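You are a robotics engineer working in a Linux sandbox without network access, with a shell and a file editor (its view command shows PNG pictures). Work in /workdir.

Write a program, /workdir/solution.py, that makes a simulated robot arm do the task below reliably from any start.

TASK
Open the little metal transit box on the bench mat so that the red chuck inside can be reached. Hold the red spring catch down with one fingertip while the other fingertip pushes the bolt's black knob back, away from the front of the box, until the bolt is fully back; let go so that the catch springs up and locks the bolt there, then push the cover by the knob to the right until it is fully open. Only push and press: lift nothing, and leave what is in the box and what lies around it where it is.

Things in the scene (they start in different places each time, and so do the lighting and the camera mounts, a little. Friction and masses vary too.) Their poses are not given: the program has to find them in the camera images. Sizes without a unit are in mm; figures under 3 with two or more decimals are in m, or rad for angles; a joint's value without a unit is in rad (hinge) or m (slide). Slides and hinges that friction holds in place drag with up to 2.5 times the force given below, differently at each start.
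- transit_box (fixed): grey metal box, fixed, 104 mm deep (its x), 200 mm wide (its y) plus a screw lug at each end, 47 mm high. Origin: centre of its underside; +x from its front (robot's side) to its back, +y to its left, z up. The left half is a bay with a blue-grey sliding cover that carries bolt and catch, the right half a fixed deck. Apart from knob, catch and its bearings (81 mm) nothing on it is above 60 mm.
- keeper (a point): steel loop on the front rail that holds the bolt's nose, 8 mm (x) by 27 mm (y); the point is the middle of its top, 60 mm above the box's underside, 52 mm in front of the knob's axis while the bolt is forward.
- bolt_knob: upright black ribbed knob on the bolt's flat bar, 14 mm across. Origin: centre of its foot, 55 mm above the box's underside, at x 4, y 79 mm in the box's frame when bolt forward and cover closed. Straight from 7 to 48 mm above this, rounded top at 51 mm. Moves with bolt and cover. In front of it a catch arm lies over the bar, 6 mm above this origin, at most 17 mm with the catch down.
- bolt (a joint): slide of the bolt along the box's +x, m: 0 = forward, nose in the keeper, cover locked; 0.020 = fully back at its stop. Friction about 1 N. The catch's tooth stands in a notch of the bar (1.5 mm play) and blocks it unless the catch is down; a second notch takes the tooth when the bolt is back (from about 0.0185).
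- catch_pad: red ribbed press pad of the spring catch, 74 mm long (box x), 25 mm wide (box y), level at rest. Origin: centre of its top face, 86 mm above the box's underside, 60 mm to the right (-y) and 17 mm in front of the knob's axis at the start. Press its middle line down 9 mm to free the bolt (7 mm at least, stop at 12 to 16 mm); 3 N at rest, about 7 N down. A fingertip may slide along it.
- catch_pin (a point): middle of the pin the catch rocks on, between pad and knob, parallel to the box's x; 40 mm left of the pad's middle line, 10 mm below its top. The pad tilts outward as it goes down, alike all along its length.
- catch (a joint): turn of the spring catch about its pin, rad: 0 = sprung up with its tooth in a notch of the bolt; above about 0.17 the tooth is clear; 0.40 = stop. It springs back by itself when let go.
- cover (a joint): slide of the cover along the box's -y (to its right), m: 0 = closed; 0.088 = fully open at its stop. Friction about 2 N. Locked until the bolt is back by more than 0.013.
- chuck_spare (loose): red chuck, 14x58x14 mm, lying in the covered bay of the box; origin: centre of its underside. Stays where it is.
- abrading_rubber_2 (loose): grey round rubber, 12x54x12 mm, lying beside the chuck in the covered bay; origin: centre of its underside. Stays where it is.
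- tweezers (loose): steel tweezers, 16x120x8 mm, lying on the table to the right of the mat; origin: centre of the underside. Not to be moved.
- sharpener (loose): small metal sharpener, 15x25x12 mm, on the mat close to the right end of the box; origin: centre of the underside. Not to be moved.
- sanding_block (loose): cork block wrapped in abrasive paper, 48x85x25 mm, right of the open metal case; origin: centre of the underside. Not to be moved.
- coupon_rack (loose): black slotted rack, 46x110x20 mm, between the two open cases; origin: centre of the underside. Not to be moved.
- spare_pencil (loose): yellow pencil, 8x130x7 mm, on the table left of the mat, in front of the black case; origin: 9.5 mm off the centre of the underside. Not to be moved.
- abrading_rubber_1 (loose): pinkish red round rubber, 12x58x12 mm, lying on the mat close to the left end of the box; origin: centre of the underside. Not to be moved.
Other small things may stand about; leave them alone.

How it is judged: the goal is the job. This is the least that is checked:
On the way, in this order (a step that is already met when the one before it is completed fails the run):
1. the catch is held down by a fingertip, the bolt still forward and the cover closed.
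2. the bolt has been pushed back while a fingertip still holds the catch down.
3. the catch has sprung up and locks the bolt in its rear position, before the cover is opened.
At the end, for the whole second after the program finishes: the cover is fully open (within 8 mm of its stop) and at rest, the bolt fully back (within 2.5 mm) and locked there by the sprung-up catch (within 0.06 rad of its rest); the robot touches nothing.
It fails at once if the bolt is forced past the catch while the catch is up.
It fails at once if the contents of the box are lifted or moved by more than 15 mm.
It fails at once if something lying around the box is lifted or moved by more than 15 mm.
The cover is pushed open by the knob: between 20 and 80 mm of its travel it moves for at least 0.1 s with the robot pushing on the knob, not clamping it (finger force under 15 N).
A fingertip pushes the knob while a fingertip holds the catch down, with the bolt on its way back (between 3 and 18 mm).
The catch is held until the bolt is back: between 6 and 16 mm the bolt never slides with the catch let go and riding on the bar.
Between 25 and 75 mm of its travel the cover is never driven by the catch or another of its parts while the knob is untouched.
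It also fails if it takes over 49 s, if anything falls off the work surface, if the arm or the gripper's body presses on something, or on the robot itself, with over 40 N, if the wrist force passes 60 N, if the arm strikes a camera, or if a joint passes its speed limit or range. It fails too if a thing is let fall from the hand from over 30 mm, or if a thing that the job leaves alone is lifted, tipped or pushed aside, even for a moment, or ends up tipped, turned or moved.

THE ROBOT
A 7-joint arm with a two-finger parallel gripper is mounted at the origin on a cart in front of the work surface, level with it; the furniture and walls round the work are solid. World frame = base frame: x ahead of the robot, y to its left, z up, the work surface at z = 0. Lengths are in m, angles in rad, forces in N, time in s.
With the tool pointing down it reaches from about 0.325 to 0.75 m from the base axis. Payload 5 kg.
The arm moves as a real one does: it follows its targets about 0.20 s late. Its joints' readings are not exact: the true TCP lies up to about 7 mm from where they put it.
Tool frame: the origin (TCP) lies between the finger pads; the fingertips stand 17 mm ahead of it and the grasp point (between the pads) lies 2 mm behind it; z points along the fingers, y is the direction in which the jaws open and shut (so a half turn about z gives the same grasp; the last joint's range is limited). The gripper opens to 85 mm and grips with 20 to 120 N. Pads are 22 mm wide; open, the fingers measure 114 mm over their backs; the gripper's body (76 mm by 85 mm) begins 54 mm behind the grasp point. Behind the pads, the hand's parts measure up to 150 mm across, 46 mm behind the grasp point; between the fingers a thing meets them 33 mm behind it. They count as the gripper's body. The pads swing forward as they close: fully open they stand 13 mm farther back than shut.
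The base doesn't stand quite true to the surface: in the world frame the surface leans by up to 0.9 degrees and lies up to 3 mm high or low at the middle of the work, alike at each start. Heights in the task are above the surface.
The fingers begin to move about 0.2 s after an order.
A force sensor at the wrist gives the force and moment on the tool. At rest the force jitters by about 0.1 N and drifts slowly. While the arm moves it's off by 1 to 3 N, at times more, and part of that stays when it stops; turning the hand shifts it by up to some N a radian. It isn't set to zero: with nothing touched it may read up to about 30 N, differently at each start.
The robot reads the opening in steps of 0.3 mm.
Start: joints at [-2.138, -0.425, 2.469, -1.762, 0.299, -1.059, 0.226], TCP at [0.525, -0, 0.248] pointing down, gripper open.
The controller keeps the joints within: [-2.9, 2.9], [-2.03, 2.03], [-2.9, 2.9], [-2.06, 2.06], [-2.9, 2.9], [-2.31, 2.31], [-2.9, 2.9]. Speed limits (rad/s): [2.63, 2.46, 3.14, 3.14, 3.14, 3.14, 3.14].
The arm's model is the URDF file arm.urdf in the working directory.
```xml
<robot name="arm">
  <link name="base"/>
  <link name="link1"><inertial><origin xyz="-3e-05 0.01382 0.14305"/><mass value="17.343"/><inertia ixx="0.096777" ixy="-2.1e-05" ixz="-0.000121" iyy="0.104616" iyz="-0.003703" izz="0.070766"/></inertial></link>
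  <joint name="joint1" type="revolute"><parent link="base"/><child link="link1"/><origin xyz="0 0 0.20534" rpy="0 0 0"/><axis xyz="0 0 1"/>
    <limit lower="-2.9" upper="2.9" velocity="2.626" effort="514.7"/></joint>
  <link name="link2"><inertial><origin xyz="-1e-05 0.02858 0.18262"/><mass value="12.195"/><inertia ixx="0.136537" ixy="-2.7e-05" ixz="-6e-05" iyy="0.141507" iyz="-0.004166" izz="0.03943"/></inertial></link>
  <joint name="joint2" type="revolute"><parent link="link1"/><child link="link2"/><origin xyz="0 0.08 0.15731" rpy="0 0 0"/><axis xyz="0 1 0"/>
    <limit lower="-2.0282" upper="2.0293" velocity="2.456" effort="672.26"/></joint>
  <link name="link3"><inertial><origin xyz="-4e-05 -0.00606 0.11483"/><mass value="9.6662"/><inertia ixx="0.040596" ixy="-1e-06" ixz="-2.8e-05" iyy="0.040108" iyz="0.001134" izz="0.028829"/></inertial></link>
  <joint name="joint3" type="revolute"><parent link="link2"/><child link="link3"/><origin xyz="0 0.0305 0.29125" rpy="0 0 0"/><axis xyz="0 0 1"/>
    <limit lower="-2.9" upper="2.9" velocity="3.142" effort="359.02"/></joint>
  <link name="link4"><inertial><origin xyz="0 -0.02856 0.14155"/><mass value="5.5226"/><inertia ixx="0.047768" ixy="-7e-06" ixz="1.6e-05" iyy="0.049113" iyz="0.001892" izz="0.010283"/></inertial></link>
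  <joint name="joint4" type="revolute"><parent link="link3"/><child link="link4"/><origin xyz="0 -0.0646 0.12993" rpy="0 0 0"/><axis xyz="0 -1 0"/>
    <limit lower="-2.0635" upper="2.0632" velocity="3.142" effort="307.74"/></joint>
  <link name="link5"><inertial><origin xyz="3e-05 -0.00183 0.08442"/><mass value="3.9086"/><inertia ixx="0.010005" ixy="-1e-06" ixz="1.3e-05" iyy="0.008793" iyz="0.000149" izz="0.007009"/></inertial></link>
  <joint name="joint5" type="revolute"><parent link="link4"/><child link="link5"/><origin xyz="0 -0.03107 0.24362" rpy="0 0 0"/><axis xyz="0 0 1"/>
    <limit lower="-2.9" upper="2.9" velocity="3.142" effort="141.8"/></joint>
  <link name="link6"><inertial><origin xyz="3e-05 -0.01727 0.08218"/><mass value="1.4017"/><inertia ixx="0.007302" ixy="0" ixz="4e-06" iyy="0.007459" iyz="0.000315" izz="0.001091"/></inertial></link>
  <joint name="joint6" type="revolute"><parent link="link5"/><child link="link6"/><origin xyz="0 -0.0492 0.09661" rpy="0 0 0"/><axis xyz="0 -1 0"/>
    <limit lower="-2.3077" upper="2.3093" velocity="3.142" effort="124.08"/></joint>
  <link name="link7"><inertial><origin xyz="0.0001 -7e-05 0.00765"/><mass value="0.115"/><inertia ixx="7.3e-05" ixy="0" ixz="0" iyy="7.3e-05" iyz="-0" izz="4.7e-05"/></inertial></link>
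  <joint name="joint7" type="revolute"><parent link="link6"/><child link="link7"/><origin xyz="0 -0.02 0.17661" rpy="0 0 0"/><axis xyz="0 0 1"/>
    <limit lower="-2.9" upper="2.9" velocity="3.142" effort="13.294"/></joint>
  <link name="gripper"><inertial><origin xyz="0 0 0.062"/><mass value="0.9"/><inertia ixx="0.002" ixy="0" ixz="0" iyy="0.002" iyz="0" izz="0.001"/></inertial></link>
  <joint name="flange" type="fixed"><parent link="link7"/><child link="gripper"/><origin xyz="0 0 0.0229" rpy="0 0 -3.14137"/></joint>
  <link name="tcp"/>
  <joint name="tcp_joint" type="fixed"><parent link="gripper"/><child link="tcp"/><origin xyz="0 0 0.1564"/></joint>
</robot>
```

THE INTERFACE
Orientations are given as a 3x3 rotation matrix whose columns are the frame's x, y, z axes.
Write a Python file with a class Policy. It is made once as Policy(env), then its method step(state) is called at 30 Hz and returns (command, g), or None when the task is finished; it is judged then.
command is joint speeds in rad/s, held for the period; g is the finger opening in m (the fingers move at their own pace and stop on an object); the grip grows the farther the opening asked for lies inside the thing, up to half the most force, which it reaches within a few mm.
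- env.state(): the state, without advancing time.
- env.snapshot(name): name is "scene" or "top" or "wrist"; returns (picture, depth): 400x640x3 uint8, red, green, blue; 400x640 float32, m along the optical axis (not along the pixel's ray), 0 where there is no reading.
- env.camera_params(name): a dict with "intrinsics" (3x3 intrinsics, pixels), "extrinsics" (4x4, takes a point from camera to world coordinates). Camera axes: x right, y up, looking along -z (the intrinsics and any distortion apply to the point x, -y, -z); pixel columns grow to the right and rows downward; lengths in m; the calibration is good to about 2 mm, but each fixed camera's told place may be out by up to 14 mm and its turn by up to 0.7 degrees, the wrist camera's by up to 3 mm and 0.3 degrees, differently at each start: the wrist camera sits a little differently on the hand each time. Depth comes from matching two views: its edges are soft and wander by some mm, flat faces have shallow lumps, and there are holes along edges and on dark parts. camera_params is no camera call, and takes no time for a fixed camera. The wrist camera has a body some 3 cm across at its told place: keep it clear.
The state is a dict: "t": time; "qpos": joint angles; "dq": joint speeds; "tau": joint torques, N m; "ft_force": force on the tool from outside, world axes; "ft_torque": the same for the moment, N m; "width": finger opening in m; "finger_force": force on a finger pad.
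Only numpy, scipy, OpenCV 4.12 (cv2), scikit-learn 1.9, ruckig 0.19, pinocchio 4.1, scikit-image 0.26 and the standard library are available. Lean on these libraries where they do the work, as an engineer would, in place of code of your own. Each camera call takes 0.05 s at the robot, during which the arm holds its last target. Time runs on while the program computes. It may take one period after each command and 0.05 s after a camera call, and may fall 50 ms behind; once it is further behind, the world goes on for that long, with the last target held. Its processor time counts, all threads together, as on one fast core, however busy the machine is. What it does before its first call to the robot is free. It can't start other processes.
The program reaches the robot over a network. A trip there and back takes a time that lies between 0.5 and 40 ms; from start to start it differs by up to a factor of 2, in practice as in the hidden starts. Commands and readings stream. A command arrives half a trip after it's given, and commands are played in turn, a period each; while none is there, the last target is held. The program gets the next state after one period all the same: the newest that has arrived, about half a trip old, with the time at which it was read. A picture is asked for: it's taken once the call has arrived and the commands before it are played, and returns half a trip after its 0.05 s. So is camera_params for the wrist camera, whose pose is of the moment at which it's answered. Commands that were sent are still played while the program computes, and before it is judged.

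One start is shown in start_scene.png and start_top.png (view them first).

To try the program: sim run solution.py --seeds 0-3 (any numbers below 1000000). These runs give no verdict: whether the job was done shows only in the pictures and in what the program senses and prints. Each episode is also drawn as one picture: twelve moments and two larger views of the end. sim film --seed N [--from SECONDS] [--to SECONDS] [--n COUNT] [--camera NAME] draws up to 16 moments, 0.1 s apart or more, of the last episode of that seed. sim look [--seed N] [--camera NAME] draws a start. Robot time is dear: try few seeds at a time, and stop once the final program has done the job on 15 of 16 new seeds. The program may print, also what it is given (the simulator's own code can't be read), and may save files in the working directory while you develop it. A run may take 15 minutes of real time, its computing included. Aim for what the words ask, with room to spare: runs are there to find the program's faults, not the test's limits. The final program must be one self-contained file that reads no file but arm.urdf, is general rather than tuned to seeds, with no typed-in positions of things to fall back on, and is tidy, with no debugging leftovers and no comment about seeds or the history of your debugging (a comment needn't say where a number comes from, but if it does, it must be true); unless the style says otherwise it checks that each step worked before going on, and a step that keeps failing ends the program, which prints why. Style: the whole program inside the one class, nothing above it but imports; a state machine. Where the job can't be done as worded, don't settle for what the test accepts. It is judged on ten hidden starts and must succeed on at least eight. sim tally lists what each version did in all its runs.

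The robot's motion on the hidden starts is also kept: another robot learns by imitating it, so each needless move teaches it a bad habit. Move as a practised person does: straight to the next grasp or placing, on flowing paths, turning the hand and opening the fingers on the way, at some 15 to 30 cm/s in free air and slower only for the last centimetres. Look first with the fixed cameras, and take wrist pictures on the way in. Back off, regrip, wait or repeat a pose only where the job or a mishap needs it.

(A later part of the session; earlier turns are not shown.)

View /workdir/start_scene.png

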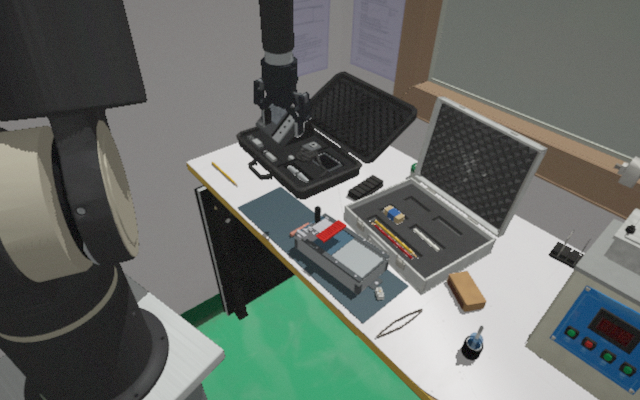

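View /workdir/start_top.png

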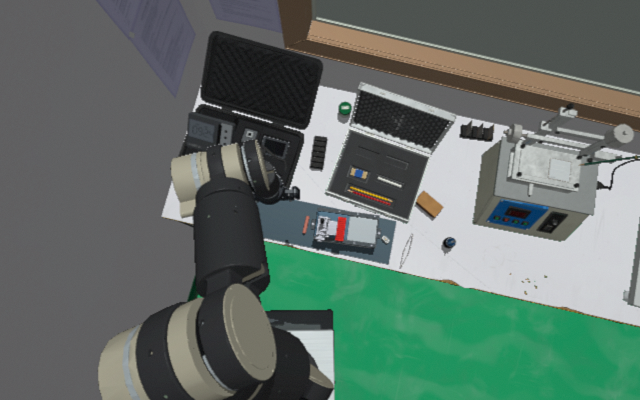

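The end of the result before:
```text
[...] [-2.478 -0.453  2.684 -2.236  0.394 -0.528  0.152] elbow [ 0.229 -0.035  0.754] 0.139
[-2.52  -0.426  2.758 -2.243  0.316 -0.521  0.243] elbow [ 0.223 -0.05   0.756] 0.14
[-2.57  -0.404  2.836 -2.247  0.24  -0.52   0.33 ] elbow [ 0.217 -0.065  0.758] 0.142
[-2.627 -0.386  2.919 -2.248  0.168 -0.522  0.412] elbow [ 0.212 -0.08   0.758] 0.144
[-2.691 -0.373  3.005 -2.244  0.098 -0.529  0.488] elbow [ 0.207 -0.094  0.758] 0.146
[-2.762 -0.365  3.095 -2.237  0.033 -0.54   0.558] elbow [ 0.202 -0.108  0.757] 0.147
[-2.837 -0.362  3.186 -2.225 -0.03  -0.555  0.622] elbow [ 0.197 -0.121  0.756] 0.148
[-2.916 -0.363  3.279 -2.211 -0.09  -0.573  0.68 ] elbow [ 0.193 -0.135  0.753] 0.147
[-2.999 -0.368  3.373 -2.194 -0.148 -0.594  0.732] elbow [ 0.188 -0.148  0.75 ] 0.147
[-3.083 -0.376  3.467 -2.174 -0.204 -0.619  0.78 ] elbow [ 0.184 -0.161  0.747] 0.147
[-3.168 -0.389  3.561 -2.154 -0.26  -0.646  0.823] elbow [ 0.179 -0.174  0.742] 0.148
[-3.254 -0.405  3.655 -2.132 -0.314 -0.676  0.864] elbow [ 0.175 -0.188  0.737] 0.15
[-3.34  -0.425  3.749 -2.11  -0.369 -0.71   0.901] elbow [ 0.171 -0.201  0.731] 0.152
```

```bash
cd /workdir; cat > dev/k4.py <<'E'
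import pickle,glob,numpy as np,cv2,pinocchio as pin
np.set_printoptions(precision=2,suppress=True,linewidth=200)
m=pin.buildModelFromUrdf('arm.urdf');D=m.createData();f=m.getFrameId('tcp')
def fk(q):
    pin.framesForwardKinematics(m,D,q);return D.oMf[f].homogeneous.copy()
def cloud(dep,K,T):
    v,u=np.mgrid[:400,:640]
    r=np.stack([(u-K[0,2])/K[0,0],-(v-K[1,2])/K[1,1],-np.ones(u.shape)],-1)@T[:3,:3].T
    return T[:3,3]+r*dep[...,None],r
L=[]
for fn in sorted(glob.glob('dev/e_*.pkl')):
    L+=pickle.load(open(fn,'rb'))[1]
for fn in sorted(glob.glob('dev/g_*.pkl')):
    d=pickle.load(open(fn,'rb'));L.append(d['wrist']+(d['st'],))
pl=[]
for k,(im,dep,cp,st) in enumerate(L):
    T=np.linalg.inv(fk(st['qpos']))@cp['extrinsics']
    P,r=cloud(dep,cp['intrinsics'],T);P=P*1000;w=st['width']*500
    ok=(dep>0)&(abs(P[...,0])<20)&(P[...,2]<25)&(P[...,2]>-30)
    Q=P[ok];o=[]
    for s in (-1,1):
        A=Q[(abs(Q[:,1]*s-w)<5)&(abs(Q[:,0])<6)&(Q[:,2]>-15)&(Q[:,2]<5)]
        y=np.median(A[:,1])
        B=Q[(abs((Q[:,1]-y)*s-4)<2)&(Q[:,0]>4)&(Q[:,2]>-15)&(Q[:,2]<0)]
        x=np.median(B[:,0])
        C=Q[(abs((Q[:,1]-y)*s-3)<2.5)&(Q[:,0]>x-4)]
        o+=[y-s*w,x,np.percentile(C[:,2],99.5)]
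    print(k,round(w*2,1),np.array(o))
    i=im.astype(int);red=(i[...,0]>40)&(i[...,0]>2.3*i[...,1])&(i[...,0]>2.3*i[...,2])
    W,r=cloud(dep,cp['intrinsics'],cp['extrinsics'])
    red&=(W[...,2]>.06)|(dep==0)
    n,l,s,c=cv2.connectedComponentsWithStats(red.astype(np.uint8));red=l==1+np.argmax(s[1:,4])
    e=cv2.erode(red.astype(np.uint8),np.ones((7,7)))>0
    zz=W[e&(dep>0)][:,2];z=np.median(zz);C=cp['extrinsics'][:3,3]
    XY=(C+r[red]*((z-C[2])/r[red][:,2:]))[:,:2]*1000
    print('     pad',round(z*1000,2),round(zz.std()*1000,2),np.hstack(cv2.minAreaRect(XY.astype(np.float32))))
    if k in(1,2,6):
        img=np.full((600,1200,3),255,np.uint8)
        for p,c in zip(Q,im[ok]):
            cv2.circle(img,(int(400+p[1]*8),int(300+p[2]*8)),1,(0,0,0) if p[0]>7 else (255,0,0),-1)
            if p[1]<0:cv2.circle(img,(int(1000+p[0]*8),int(300+p[2]*8)),1,(0,0,0),-1)
        pl.append(img)
cv2.imwrite('dev/a.png',np.vstack(pl[::2]))
E
python dev/k4.py
```

View /workdir/dev/a.png

```text
0 85.2 [0.86 7.45 2.67 1.41 7.88 1.94]
     pad 83.81 0.74 [ 458.41 -144.68   25.33   53.01   81.96]
1 52.9 [ 0.91  7.71 12.37  1.23  7.86 10.77]
     pad 84.31 0.69 [ 448.45 -142.4    25.13   74.55   81.59]
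2 52.9 [ 0.99  7.78 11.52  1.35  7.72 14.46]
     pad 84.43 0.69 [ 448.93 -142.58   25.12   74.83   81.61]
3 84.9 [0.92 7.53 4.12 1.37 7.85 4.77]
     pad 84.61 0.68 [ 448.97 -142.49   25.15   74.78   81.6 ]
4 85.2 [-1.86  8.54  2.83 -1.85  8.67  2.04]
     pad 85.46 0.73 [ 450.71 -109.13   25.05   73.48   76.03]
5 52.9 [-1.98  8.44 11.08 -1.88  8.6  15.23]
     pad 84.8 0.7 [ 451.64 -108.63   25.     73.1    75.84]
6 52.9 [-2.05  8.43 11.1  -1.84  8.64 13.6 ]
     pad 84.81 0.67 [ 453.69 -109.14   25.04   69.96   75.97]
7 84.9 [-1.96  8.41  3.37 -1.92  8.66  5.33]
     pad 84.86 0.66 [ 452.03 -108.69   25.01   73.16   76.02]
8 85.2 [0.22 7.18 4.59 0.96 6.88 3.23]
     pad 82.79 0.71 [470.11 -79.65  25.4   73.83  68.34]
9 85.2 [0.97 7.51 6.44 1.47 7.87 1.16]
     pad 83.71 0.7 [ 458.36 -144.73   25.34   53.03   81.96]
10 85.2 [0.01 9.79 1.23 0.28 9.92 3.24]
     pad 85.29 0.7 [463.09 -54.07  25.55  74.39  76.45]
11 85.2 [-1.9   8.51  3.03 -2.    8.69  2.19]
     pad 85.48 0.7 [ 450.73 -109.12   25.     73.5    75.95]
```

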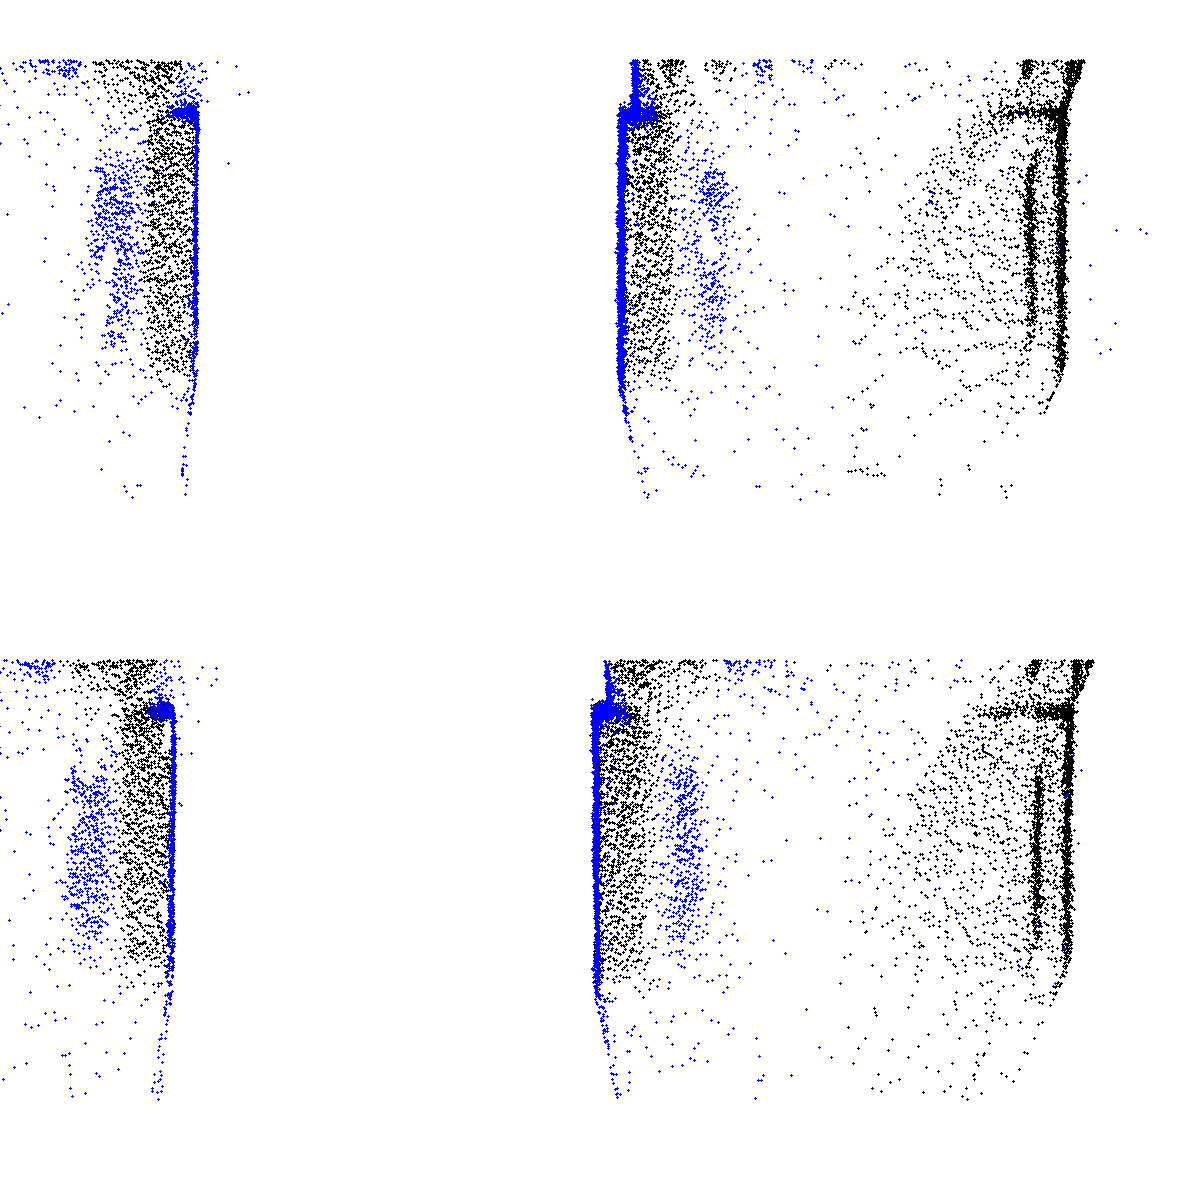

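```bash
cd /workdir; cat > solution.py <<'E'
import cv2
import numpy as np
import pinocchio as pin
import ruckig
from scipy.interpolate import BSpline


class Policy:
    """Opens the transit box: hold the catch, push the bolt back, let go, push the cover open.

    A state machine. Each state is a generator that yields one joint-speed command per period
    and returns the next state, or None at the end.

    Moves are planned in the pad frame: the box's axes, with the origin in the middle of the top
    of the red pad while the cover is closed. They steer the "tip", the point midway between the
    fingertips' leading (tool +x) corners. The jaws keep one opening that puts the right finger
    over the pad and the left one in line with the knob. The hand leans towards the back of the
    box, since the elbow cannot fold far enough to hold it upright this close to the base.
    """

    DT = 1 / 30
    TRIES = 3

    # The box (m); places are in the pad frame.
    PAD_HEIGHT = 0.086
    PAD_LENGTH = 0.074
    PAD_WIDTH = 0.025
    KNOB_X = 0.017
    KNOB_Y = 0.060
    KNOB_RADIUS = 0.007
    KNOB_SHOULDER = 0.017
    KNOB_TOP = 0.020
    BOLT_TRAVEL = 0.020
    COVER_TRAVEL = 0.088

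    # The hand (m); places are in the tool frame with the jaws at OPENING.
    FINGER_WIDTH = 0.022
    FINGER_THICKNESS = 0.007
    OPENING = KNOB_Y - FINGER_THICKNESS
    TIP = np.array([FINGER_WIDTH / 2, 0.0, 0.013])
    FINGER_LENGTH = 0.0375
    LEANS = np.radians(np.arange(12, 27, 2))
    JOINT_MARGIN = 0.05
    PICTURE_AGE = 0.05

    # Distances (m), speeds (m/s) and forces (N) of the moves.
    LOOK_HEIGHT = 0.065
    PRESS_DEPTH = 0.0095
    GOOD_DROP = (0.0085, 0.013)
    CLEARANCE = 0.005
    FREE_SPEED = 0.25
    NEAR_SPEED = 0.12
    TOUCH_SPEED = 0.035
    CREEP_SPEED = 0.005
    STOP_FORCE = 4.0
    MAX_FORCE = 28.0

    class Failure(Exception):
        """The job cannot be carried on."""

    def __init__(self, env):
        self.env = env
        self.model = pin.buildModelFromUrdf("arm.urdf")
        self.data = self.model.createData()
        self.tcp = self.model.getFrameId("tcp")
        self.machine = self.run()
        self.state = None
        self.q_target = None
        self.rest_force = None
        self.wrist_intrinsics = None
        self.wrist_mount = None
        self.pad_frame = None
        self.lean = None
        self.depth = self.PRESS_DEPTH
        self.bolt = 0.0
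        self.cover = 0.0
        self.misses = {}

    def step(self, state):
        self.state = state
        speeds = next(self.machine, None)
        return None if speeds is None else (speeds, self.OPENING)

    def run(self):
        self.q_target = np.array(self.state["qpos"])
        self.rest_force = np.array(self.state["ft_force"])
        current = self.locate
        try:
            while current is not None:
                current = yield from current()
            print("Done: the cover is open and the bolt is locked back.")
        except self.Failure as reason:
            print(f"Gave up in state '{current.__name__}': {reason}.")
            if self.pad_frame is not None:
                tip = self.target_tip()
                yield from self.move([[tip[0], tip[1], self.LOOK_HEIGHT]], self.NEAR_SPEED,
                                     guarded=False)

    def retry(self, state, reason):
        """Count a failed check and name the state that mends it."""
        self.misses[state] = self.misses.get(state, 0) + 1
        if self.misses[state] >= self.TRIES:
            raise self.Failure(reason)
        print(f"Trying again: {reason}.")
        return state

    # ---------------------------------------------------------------- states

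    def locate(self):
        """Find the pad roughly with the fixed cameras."""
        sightings = []
        for name in ("top", "scene"):
            picture, depth = self.env.snapshot(name)
            camera = self.env.camera_params(name)
            view = picture, depth, camera["intrinsics"], camera["extrinsics"]
            sightings.append(self.find_pad(view, tolerance=0.014))
        sightings = [pad for pad in sightings if pad is not None]
        if not sightings:
            yield np.zeros(7)
            return self.retry(self.locate, "the fixed cameras do not show the red pad")
        x, y, _, yaw = np.mean(sightings, axis=0)
        self.pad_frame = self.frame(x, y, self.PAD_HEIGHT, yaw)
        self.choose_lean()

        camera = self.env.camera_params("wrist")
        self.wrist_intrinsics = camera["intrinsics"]
        self.wrist_mount = self.tool_pose(self.state["qpos"]).inverse() * pin.SE3(
            np.array(camera["extrinsics"]))
        return self.approach

    def approach(self):
        """Swing in over the box and find the pad and the knob exactly with the wrist camera."""
        above = self.press_point()
        above[2] = self.LOOK_HEIGHT
        yield from self.move([above + [0, 0, 0.04], above], self.FREE_SPEED)
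        yield from self.settle(0.04)
        view = self.align_to_fingers(self.wrist_view())
        pad = None if view is None else self.find_pad(view, tolerance=0.004)
        if pad is None:
            return self.retry(self.approach, "the wrist camera does not show fingers and pad")
        self.pad_frame = self.frame(*pad)
        knob = self.find_knob(view)
        if knob is None or np.hypot(knob[0] - self.KNOB_X, knob[1] - self.KNOB_Y) > 0.005:
            return self.retry(self.approach, "the knob is not in its place beside the pad")
        self.rest_force = np.array(self.state["ft_force"])
        return self.press_catch

    def press_catch(self):
        """Bring the right fingertip down on the pad, the left one in front of the knob."""
        goal = self.press_point()
        height = self.target_tip()[2]
        path = [goal]
        if height > 0:
            path = [[goal[0], goal[1], z] for z in (0.7 * height, 0.5 * height, goal[2])]
        yield from self.move(path, self.NEAR_SPEED, self.depth + 0.003, self.TOUCH_SPEED)
        yield from self.settle(0.015)
        drop = self.pad_drop(self.wrist_view())
        if drop is None:
            return self.retry(self.press_catch, "the pressed pad cannot be seen")
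        if not self.GOOD_DROP[0] <= drop <= self.GOOD_DROP[1]:
            self.depth += np.clip(np.mean(self.GOOD_DROP) - drop, -0.003, 0.003)
            return self.retry(self.press_catch, f"the pad is {drop * 1000:.1f} mm down")
        return self.push_bolt

    def push_bolt(self):
        """Slide along the pad, pushing the knob back until the bolt meets its stop."""
        stop = self.knob_touch_point(self.BOLT_TRAVEL)
        yield from self.push_to_stop([stop], np.array([1.0, 0, 0]), self.TOUCH_SPEED)
        return self.release_catch

    def release_catch(self):
        """Rise off the pad, heading for the knob's left, and see that the catch has locked."""
        tip = self.target_tip()
        x = min(tip[0], self.knob_touch_point(self.BOLT_TRAVEL)[0]) - 0.002
        yield from self.move([[x, tip[1], tip[2] + 0.002], [x, tip[1] + 0.002, self.CLEARANCE],
                              [x, self.beside_knob(self.CLEARANCE), self.CLEARANCE]],
                             self.NEAR_SPEED)
        yield from self.settle(0.04)
        view = self.wrist_view()
        drop, knob = self.pad_drop(view), self.find_knob(view)
        if drop is None or knob is None:
            raise self.Failure("the pad or the knob cannot be seen after letting go")
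        self.bolt = np.clip(knob[0] - self.KNOB_X, 0, self.BOLT_TRAVEL)
        if drop > 0.003 or self.bolt < 0.75 * self.BOLT_TRAVEL:
            return self.retry(self.press_catch, "the bolt is not locked in its rear position")
        return self.push_cover

    def push_cover(self):
        """Curve round the knob and push it to the right with the inside of the left finger."""
        x = self.KNOB_X + self.BOLT_TRAVEL + 0.008
        start = self.beside_knob(self.CLEARANCE) - self.cover
        touch = self.beside_knob(0) - self.cover
        stop = self.beside_knob(0) - self.COVER_TRAVEL
        path = [[x, y, self.CLEARANCE] for y in (start, touch - 0.002, stop)]
        yield from self.push_to_stop(path, np.array([0, -1.0, 0]), 0.08)
        return self.withdraw

    def withdraw(self):
        """Lift clear of the box and see that it is open."""
        tip = self.target_tip()
        y = max(tip[1], self.beside_knob(0) - self.COVER_TRAVEL) + self.CLEARANCE
        yield from self.move([[tip[0], y, tip[2] + 0.003], [tip[0], y, self.LOOK_HEIGHT]],
                             self.FREE_SPEED)
        yield from self.settle(0.02)
        knob = self.find_knob(self.wrist_view())
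        if knob is None:
            raise self.Failure("the knob cannot be seen after pushing the cover")
        self.cover = self.KNOB_Y - knob[1]
        if self.cover < self.COVER_TRAVEL - 0.005:
            return self.retry(self.push_cover, f"the cover is {self.cover * 1000:.0f} mm open")
        return None

    # -------------------------------------------------------------- geometry

    @staticmethod
    def frame(x, y, z, yaw):
        return pin.SE3(pin.rpy.rpyToMatrix(0.0, 0.0, yaw), np.array([x, y, z]))

    def knob_touch_point(self, bolt):
        """The pressing tip's place when the leaning left finger meets the knob's shoulder."""
        overhang = (self.KNOB_SHOULDER + self.depth) * np.tan(self.lean)
        return np.array([self.KNOB_X + bolt - self.KNOB_RADIUS - overhang, self.KNOB_Y / 2,
                         -self.depth])

    def press_point(self):
        return self.knob_touch_point(self.bolt - self.CLEARANCE)

    def beside_knob(self, gap):
        """The tip's y that leaves this gap between the knob and the left finger's inside."""
        return self.KNOB_Y + self.KNOB_RADIUS + gap - self.OPENING / 2

    def work_rotation(self):
        return self.pad_frame.rotation @ pin.rpy.rpyToMatrix(np.pi, self.lean, 0.0)

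    def choose_lean(self):
        """Take the least lean that keeps the joints inside their ranges for the whole job."""
        for self.lean in self.LEANS:
            press = self.press_point()
            q, reachable = self.q_target, True
            for tip in (press, press + [self.BOLT_TRAVEL, -self.COVER_TRAVEL, 0]):
                q = self.solve(q, tip, self.work_rotation(), iterations=8)
                reachable &= np.all(abs(q) < self.model.upperPositionLimit - self.JOINT_MARGIN)
            if reachable:
                return
        self.pad_frame = None
        raise self.Failure("the box is out of the arm's reach")

    # ---------------------------------------------------------------- motion

    def tool_pose(self, q):
        pin.framesForwardKinematics(self.model, self.data, np.asarray(q))
        return self.data.oMf[self.tcp].copy()

    def tip_at(self, q):
        return self.pad_frame.actInv(self.tool_pose(q).act(self.TIP))

    def target_tip(self):
        return self.tip_at(self.q_target)

    def jacobian(self, q):
        return pin.computeFrameJacobian(self.model, self.data, np.asarray(q), self.tcp,
                                        pin.LOCAL_WORLD_ALIGNED)

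    def solve(self, q, tip, rotation, iterations=2):
        """The joint angles nearest q that put the tip there with the hand so turned."""
        position = self.pad_frame.act(tip) - rotation @ self.TIP
        for _ in range(iterations):
            pose = self.tool_pose(q)
            error = np.r_[position - pose.translation, pin.log3(rotation @ pose.rotation.T)]
            q = q + np.linalg.lstsq(self.jacobian(q), error, rcond=1e-3)[0]
        return q

    def force(self):
        """The contact force on the hand, in the pad frame."""
        return self.pad_frame.rotation.T @ (self.state["ft_force"] - self.rest_force)

    def timing(self, length, speed, slow_length, slow_speed):
        """Distances along a path, one per period, from rest to rest, with a slower last part."""
        legs = [(length, 0.0, slow_speed if slow_length else speed)]
        if length - slow_length > 0.003 and slow_length:
            legs.insert(0, (length - slow_length, slow_speed, speed))
        planner, leg, out = ruckig.Ruckig(1, self.DT), ruckig.InputParameter(1), \
            ruckig.OutputParameter(1)
        leg.current_position = [0.0]
        leg.max_acceleration, leg.max_jerk = [0.7], [7.0]
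        distances = []
        for end, end_speed, top_speed in legs:
            leg.target_position, leg.target_velocity = [end], [end_speed]
            leg.max_velocity = [top_speed]
            working = True
            while working:
                working = planner.update(leg, out) == ruckig.Result.Working
                out.pass_to_input(leg)
                distances.append(min(out.new_position[0], length))
        return distances

    def move(self, corners, speed, slow_length=0.0, slow_speed=None, guarded=True):
        """Take the tip to the last of these points on a curve that rounds off the others."""
        controls = np.vstack([self.target_tip(), corners])
        degree = min(2, len(controls) - 1)
        knots = np.r_[[0] * degree, np.linspace(0, 1, len(controls) - degree + 1), [1] * degree]
        curve = BSpline(knots, controls, degree)(np.linspace(0, 1, 200))
        arc = np.r_[0, np.cumsum(np.linalg.norm(np.diff(curve, axis=0), axis=1))]
        first = self.tool_pose(self.q_target).rotation
        turn = pin.log3(self.work_rotation() @ first.T)
        for distance in self.timing(arc[-1], speed, slow_length, slow_speed):
            if guarded and np.linalg.norm(self.force()) > self.MAX_FORCE:
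                raise self.Failure("the hand has run into something")
            tip = np.array([np.interp(distance, arc, axis) for axis in curve.T])
            rotation = pin.exp3(turn * distance / max(arc[-1], 1e-6)) @ first
            q = self.solve(self.q_target, tip, rotation)
            if np.any(abs(q) > self.model.upperPositionLimit) and guarded:
                raise self.Failure("a joint has reached the end of its range")
            speeds, self.q_target = (q - self.q_target) / self.DT, q
            yield speeds

    def push_to_stop(self, corners, direction, speed):
        """Push along a path to where a stop is expected, then creep on until it is felt."""
        path = np.array(corners, dtype=float)
        path[-1] += 0.004 * direction
        stop = np.dot(corners[-1], direction)
        drag = []
        for speeds in self.move(path, speed, 0.006, self.CREEP_SPEED):
            yield speeds
            resistance = -self.force() @ direction
            if self.tip_at(self.state["qpos"]) @ direction < stop - 0.002 or not drag:
                drag.append(resistance)
            elif resistance > np.median(drag[-8:]) + self.STOP_FORCE:
                return

    def settle(self, speed):
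        """Hold the target until the hand, which follows late, has slowed to this speed."""
        for _ in range(30):
            velocity = self.jacobian(self.state["qpos"])[:3] @ self.state["dq"]
            lag = np.linalg.norm(self.tip_at(self.state["qpos"]) - self.target_tip())
            if np.linalg.norm(velocity) < speed and lag < 0.1 * speed:
                return
            yield np.zeros(7)

    # ---------------------------------------------------------------- vision

    def wrist_view(self):
        """A view: picture, depth, intrinsics and the camera's pose."""
        picture, depth = self.env.snapshot("wrist")
        after = self.env.state()
        before = self.state
        share = np.clip(self.PICTURE_AGE / max(after["t"] - before["t"], 1e-3), 0, 1)
        q = after["qpos"] + share * (before["qpos"] - after["qpos"])
        self.state = after
        self.picture_pose = self.tool_pose(q)
        return (picture, depth, self.wrist_intrinsics,
                (self.picture_pose * self.wrist_mount).homogeneous)

    @staticmethod
    def rays(view, mask):
        """World directions of the masked pixels, scaled to unit depth."""
        _, _, intrinsics, pose = view
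        rows, columns = np.nonzero(mask)
        right = (columns - intrinsics[0, 2]) / intrinsics[0, 0]
        up = (intrinsics[1, 2] - rows) / intrinsics[1, 1]
        return np.column_stack([right, up, -np.ones(len(rows))]) @ pose[:3, :3].T

    def points(self, view, mask, frame=None):
        """The masked pixels that have a depth, as points in the world or in the given frame."""
        _, depth, _, pose = view
        mask = mask & (depth > 0)
        world = pose[:3, 3] + self.rays(view, mask) * depth[mask][:, None]
        return world if frame is None else (world - frame.translation) @ frame.rotation

    @staticmethod
    def red(picture):
        hsv = cv2.cvtColor(picture, cv2.COLOR_RGB2HSV)
        hue, saturation, value = cv2.split(hsv)
        return ((hue < 8) | (hue > 172)) & (saturation > 120) & (value > 30)

    def find_pad(self, view, tolerance):
        """The pad's (x, y, z, yaw), or None. A finger may hide part of its front end."""
        picture, _, _, pose = view
        mask = cv2.morphologyEx(self.red(picture).astype(np.uint8), cv2.MORPH_CLOSE,
                                np.ones((3, 3), np.uint8))
        _, labels, stats, _ = cv2.connectedComponentsWithStats(mask)
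        areas = stats[:, cv2.CC_STAT_AREA]
        for label in 1 + np.argsort(-areas[1:])[:8]:
            blob = labels == label
            heights = self.points(view, blob)[:, 2]
            if len(heights) < 30 or abs(np.median(heights) - self.PAD_HEIGHT) > 0.04:
                continue
            z = np.median(heights)
            rays = self.rays(view, blob)
            flat = pose[:2, 3] + rays[:, :2] * (z - pose[2, 3]) / rays[:, 2:]
            centre, (length, width), angle = cv2.minAreaRect(flat.astype(np.float32) * 1000)
            if length < width:
                length, width, angle = width, length, angle + 90
            centre, length, width = np.array(centre) / 1000, length / 1000, width / 1000
            if (abs(width - self.PAD_WIDTH) > tolerance
                    or not 0.6 * self.PAD_LENGTH < length < self.PAD_LENGTH + tolerance):
                continue
            back = np.array([np.cos(np.radians(angle)), np.sin(np.radians(angle))])
            back *= np.sign(back @ centre)
            centre += back * min(length - self.PAD_LENGTH, 0) / 2
            return *centre, z, np.arctan2(back[1], back[0])
        return None

    def align_to_fingers(self, view):
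        """Correct the wrist camera's place on the hand by the fingers it sees; None if unseen."""
        picture, depth, intrinsics, _ = view
        x, y, z = self.points(view, depth < 0.17, self.picture_pose).T
        top = self.TIP[2] - self.FINGER_LENGTH
        middle = (z > top + 0.010) & (z < self.TIP[2] - 0.012)
        offsets = []
        for side in (-1, 1):
            outward = side * y - self.state["width"] / 2
            inside = middle & (abs(outward) < 0.005) & (abs(x + 0.002) < 0.005)
            if inside.sum() < 50:
                return None
            shift = np.median(outward[inside])
            outward -= shift
            edge = middle & (abs(outward - 0.0035) < 0.002) & (abs(x - self.TIP[0]) < 0.007)
            ledge = (abs(outward - 0.001) < 0.0006) & (abs(x) < 0.005) & (abs(z - top) < 0.005)
            if min(edge.sum(), ledge.sum()) < 10:
                return None
            offsets.append([np.median(x[edge]) - self.TIP[0], side * shift,
                            np.median(z[ledge]) - top])
        self.wrist_mount = pin.SE3(np.eye(3), -np.mean(offsets, axis=0)) * self.wrist_mount
        return picture, depth, intrinsics, (self.picture_pose * self.wrist_mount).homogeneous

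    def find_knob(self, view):
        """The knob's (x, y) in the pad frame, or None: only it stands above the pad."""
        points = self.points(view, view[1] < 0.26, self.pad_frame)
        x, y, z = points.T
        hand = self.pad_frame.actInv(self.picture_pose)
        in_hand = (points - hand.translation) @ hand.rotation
        finger = (abs(in_hand[:, 0]) < self.TIP[0] + 0.002) & (
            abs(in_hand[:, 1]) > self.OPENING / 2 - 0.002) & (in_hand[:, 2] < self.TIP[2] + 0.005)
        cap = (~finger & (abs(z - self.KNOB_TOP) < 0.003)
               & (abs(x - self.KNOB_X - self.BOLT_TRAVEL / 2) < 0.025)
               & (abs(y - self.KNOB_Y + self.COVER_TRAVEL / 2) < 0.06))
        return np.median(points[cap, :2], axis=0) if cap.sum() >= 40 else None

    def pad_drop(self, view):
        """How far the pad's middle line is below its rest, seen at its back end, or None."""
        x, y, z = self.points(view, self.red(view[0]), self.pad_frame).T
        line = (abs(y) < 0.004) & (abs(x - self.PAD_LENGTH / 2 + 0.007) < 0.004) & (z > -0.02)
        return -np.median(z[line]) if line.sum() >= 20 else None
E
cat > dev/tail.py <<'E'


Base = Policy
class Policy(Base):
    def __init__(s, env):
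        Base.__init__(s, env); s.log=[]; s.pics=[]; s.name=''
        np.set_printoptions(precision=2,suppress=True,linewidth=200)
    def step(s, st):
        r=Base.step(s,st)
        if s.pad_frame is not None:
            s.log.append((st['t'],s.target_tip(),s.tip_at(st['qpos']),s.force(),st['finger_force'],st['width'],st['qpos'],s.tool_pose(st['qpos']).act(s.TIP),s.name))
        if r is None:
            import pickle
            key='%d_%d'%tuple(abs(s.log[0][3][:0]).tolist()+[round(s.pad_frame.translation[0]*1000),round(-s.pad_frame.translation[1]*1000)])
            print('log',key,'t',round(st['t'],2),'maxq',abs(np.array([l[6] for l in s.log])).max(0))
            pickle.dump((s.log,s.pics),open('/workdir/dev/r_%s.pkl'%key,'wb'))
        return r
    def wrist_view(s):
        b=s.state; v=Base.wrist_view(s); s.pics.append((v,b,s.state,s.picture_pose.homogeneous,s.pad_frame.homogeneous)); return v
    def find_pad(s,v,tolerance):
        r=Base.find_pad(s,v,tolerance); print('pad',None if r is None else np.array(r)*[1e3,1e3,1e3,57.3]); return r
    def find_knob(s,v):
        r=Base.find_knob(s,v); print('knob',None if r is None else r*1e3); return r
    def pad_drop(s,v):
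        r=Base.pad_drop(s,v); print('drop',None if r is None else round(r*1e3,2)); return r
    def align_to_fingers(s,v):
        a=s.wrist_mount.translation.copy(); r=Base.align_to_fingers(s,v); print('align',(s.wrist_mount.translation-a)*1e3,'lean',round(np.degrees(s.lean))); return r
    def push_to_stop(s,c,d,*a):
        s.name='push'
        r=yield from Base.push_to_stop(s,c,d,*a)
        s.name=''
        print('stop t %.2f past expected %.2f'%(s.state['t'],(s.tip_at(s.state['qpos'])-c[-1])@d*1e3),s.force()); return r
E
cat > dev/go.sh <<'E'
cd /workdir; cat solution.py dev/tail.py > dev/logged.py; sim run dev/logged.py --seeds $1
E
cat > dev/off.py <<'E'
import sys;sys.path.insert(0,'.')
import pickle,glob,numpy as np,pinocchio as pin,time
from solution import Policy
np.set_printoptions(precision=2,suppress=True,linewidth=200)
p=Policy(None)
for fn in sorted(glob.glob('dev/g_*.pkl')):
    d=pickle.load(open(fn,'rb'))
    for n in ('top','scene','wrist'):
        im,dep,cp=d[n];t=time.time();r=p.find_pad((im,dep,cp['intrinsics'],cp['extrinsics']),.014);print(n,r and np.array(r)*[1e3,1e3,1e3,57.3],round(time.time()-t,3))
for fn in sorted(glob.glob('dev/e_*.pkl')):
    for im,dep,cp,st in pickle.load(open(fn,'rb'))[1][1:3]:
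        p.state=st;p.picture_pose=p.tool_pose(st['qpos']);p.wrist_mount=p.picture_pose.inverse()*pin.SE3(cp['extrinsics']);a=p.wrist_mount.translation.copy()
        t=time.time();v=p.align_to_fingers((im,dep,cp['intrinsics'],cp['extrinsics']));r=p.find_pad(v,.004);p.pad_frame=p.frame(*r)
        print((p.wrist_mount.translation-a)*1e3,np.array(r)*[1e3,1e3,1e3,57.3],p.find_knob(v)*1e3,p.pad_drop(v)*1e3,time.time()-t)
print(np.diff(p.timing(.026,.035,.006,.005))*30e3)
print(np.diff(p.timing(.12,.08,.006,.005))*30e3)
E
python dev/off.py
```

```text
top [491.19 -72.83  88.57 -20.77] 0.047
scene [474.18 -67.39  80.97 -22.49] 0.013
wrist [469.94 -79.61  82.61 -21.99] 0.013
top [ 464.48 -140.12   85.47   -8.65] 0.015
scene [ 450.37 -147.89   94.15   -6.79] 0.021
wrist [ 448.   -143.32   83.57   -7.86] 0.019
top [468.71 -63.94  91.51 -14.28] 0.005
scene [470.9  -47.06  77.48 -12.12] 0.006
wrist [463.11 -54.05  85.13 -13.43] 0.005
top [448.56 -91.65  80.47 -14.93] 0.018
scene [ 464.05 -109.52   80.39  -13.06] 0.016
wrist [ 450.62 -109.09   85.36  -14.06] 0.006
[ 3.19 -1.04 -1.02] [ 451.67 -141.78   85.22   -8.31] [18.89 59.81] 0.19105541657993275 0.3172800540924072
[ 3.25 -1.17 -0.99] [ 452.26 -141.81   85.35   -8.36] [18.32 59.67] 0.23559858429708647 0.4287385940551758
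[ 2.46  1.88 -0.51] [ 453.07 -111.     85.26  -14.07] [19.26 59.96] 0.2642529643940156 0.08465218544006348
[ 2.45  1.91 -0.61] [ 453.72 -111.14   85.39  -14.03] [18.73 59.62] 0.13754058262674396 0.15709686279296875
[ 9.07 22.87 32.53 34.98 35.   35.   35.   35.   35.   35.   35.   35.   35.   35.   35.   35.   33.78 26.15 13.47  6.1   5.    5.    5.    5.    5.    5.    5.    5.    5.    5.    5.    5.    5.
  5.    5.    5.    5.    5.    5.    5.    5.    5.    5.    5.    5.    5.    5.    5.    5.    5.    5.    5.    5.    5.    5.    4.19  0.55]
[ 9.07 24.63 46.42 65.21 76.32 79.9  80.   80.   80.   80.   80.   80.   80.   80.   80.   80.   80.   80.   80.   80.   80.   80.   80.   80.   80.   80.   80.   80.   80.   80.   80.   80.   80.
 80.   80.   80.   80.   80.   80.   80.   80.   79.95 76.95 66.55 48.43 27.3  12.7   5.88  5.    5.    5.    5.    5.    5.    5.    5.    5.    5.    5.    5.    5.    5.    5.    5.    5.    5.
  5.    5.    5.    5.    5.    5.    5.    5.    5.    5.    5.    5.    5.    5.    5.    5.    5.    3.98  0.41]
```

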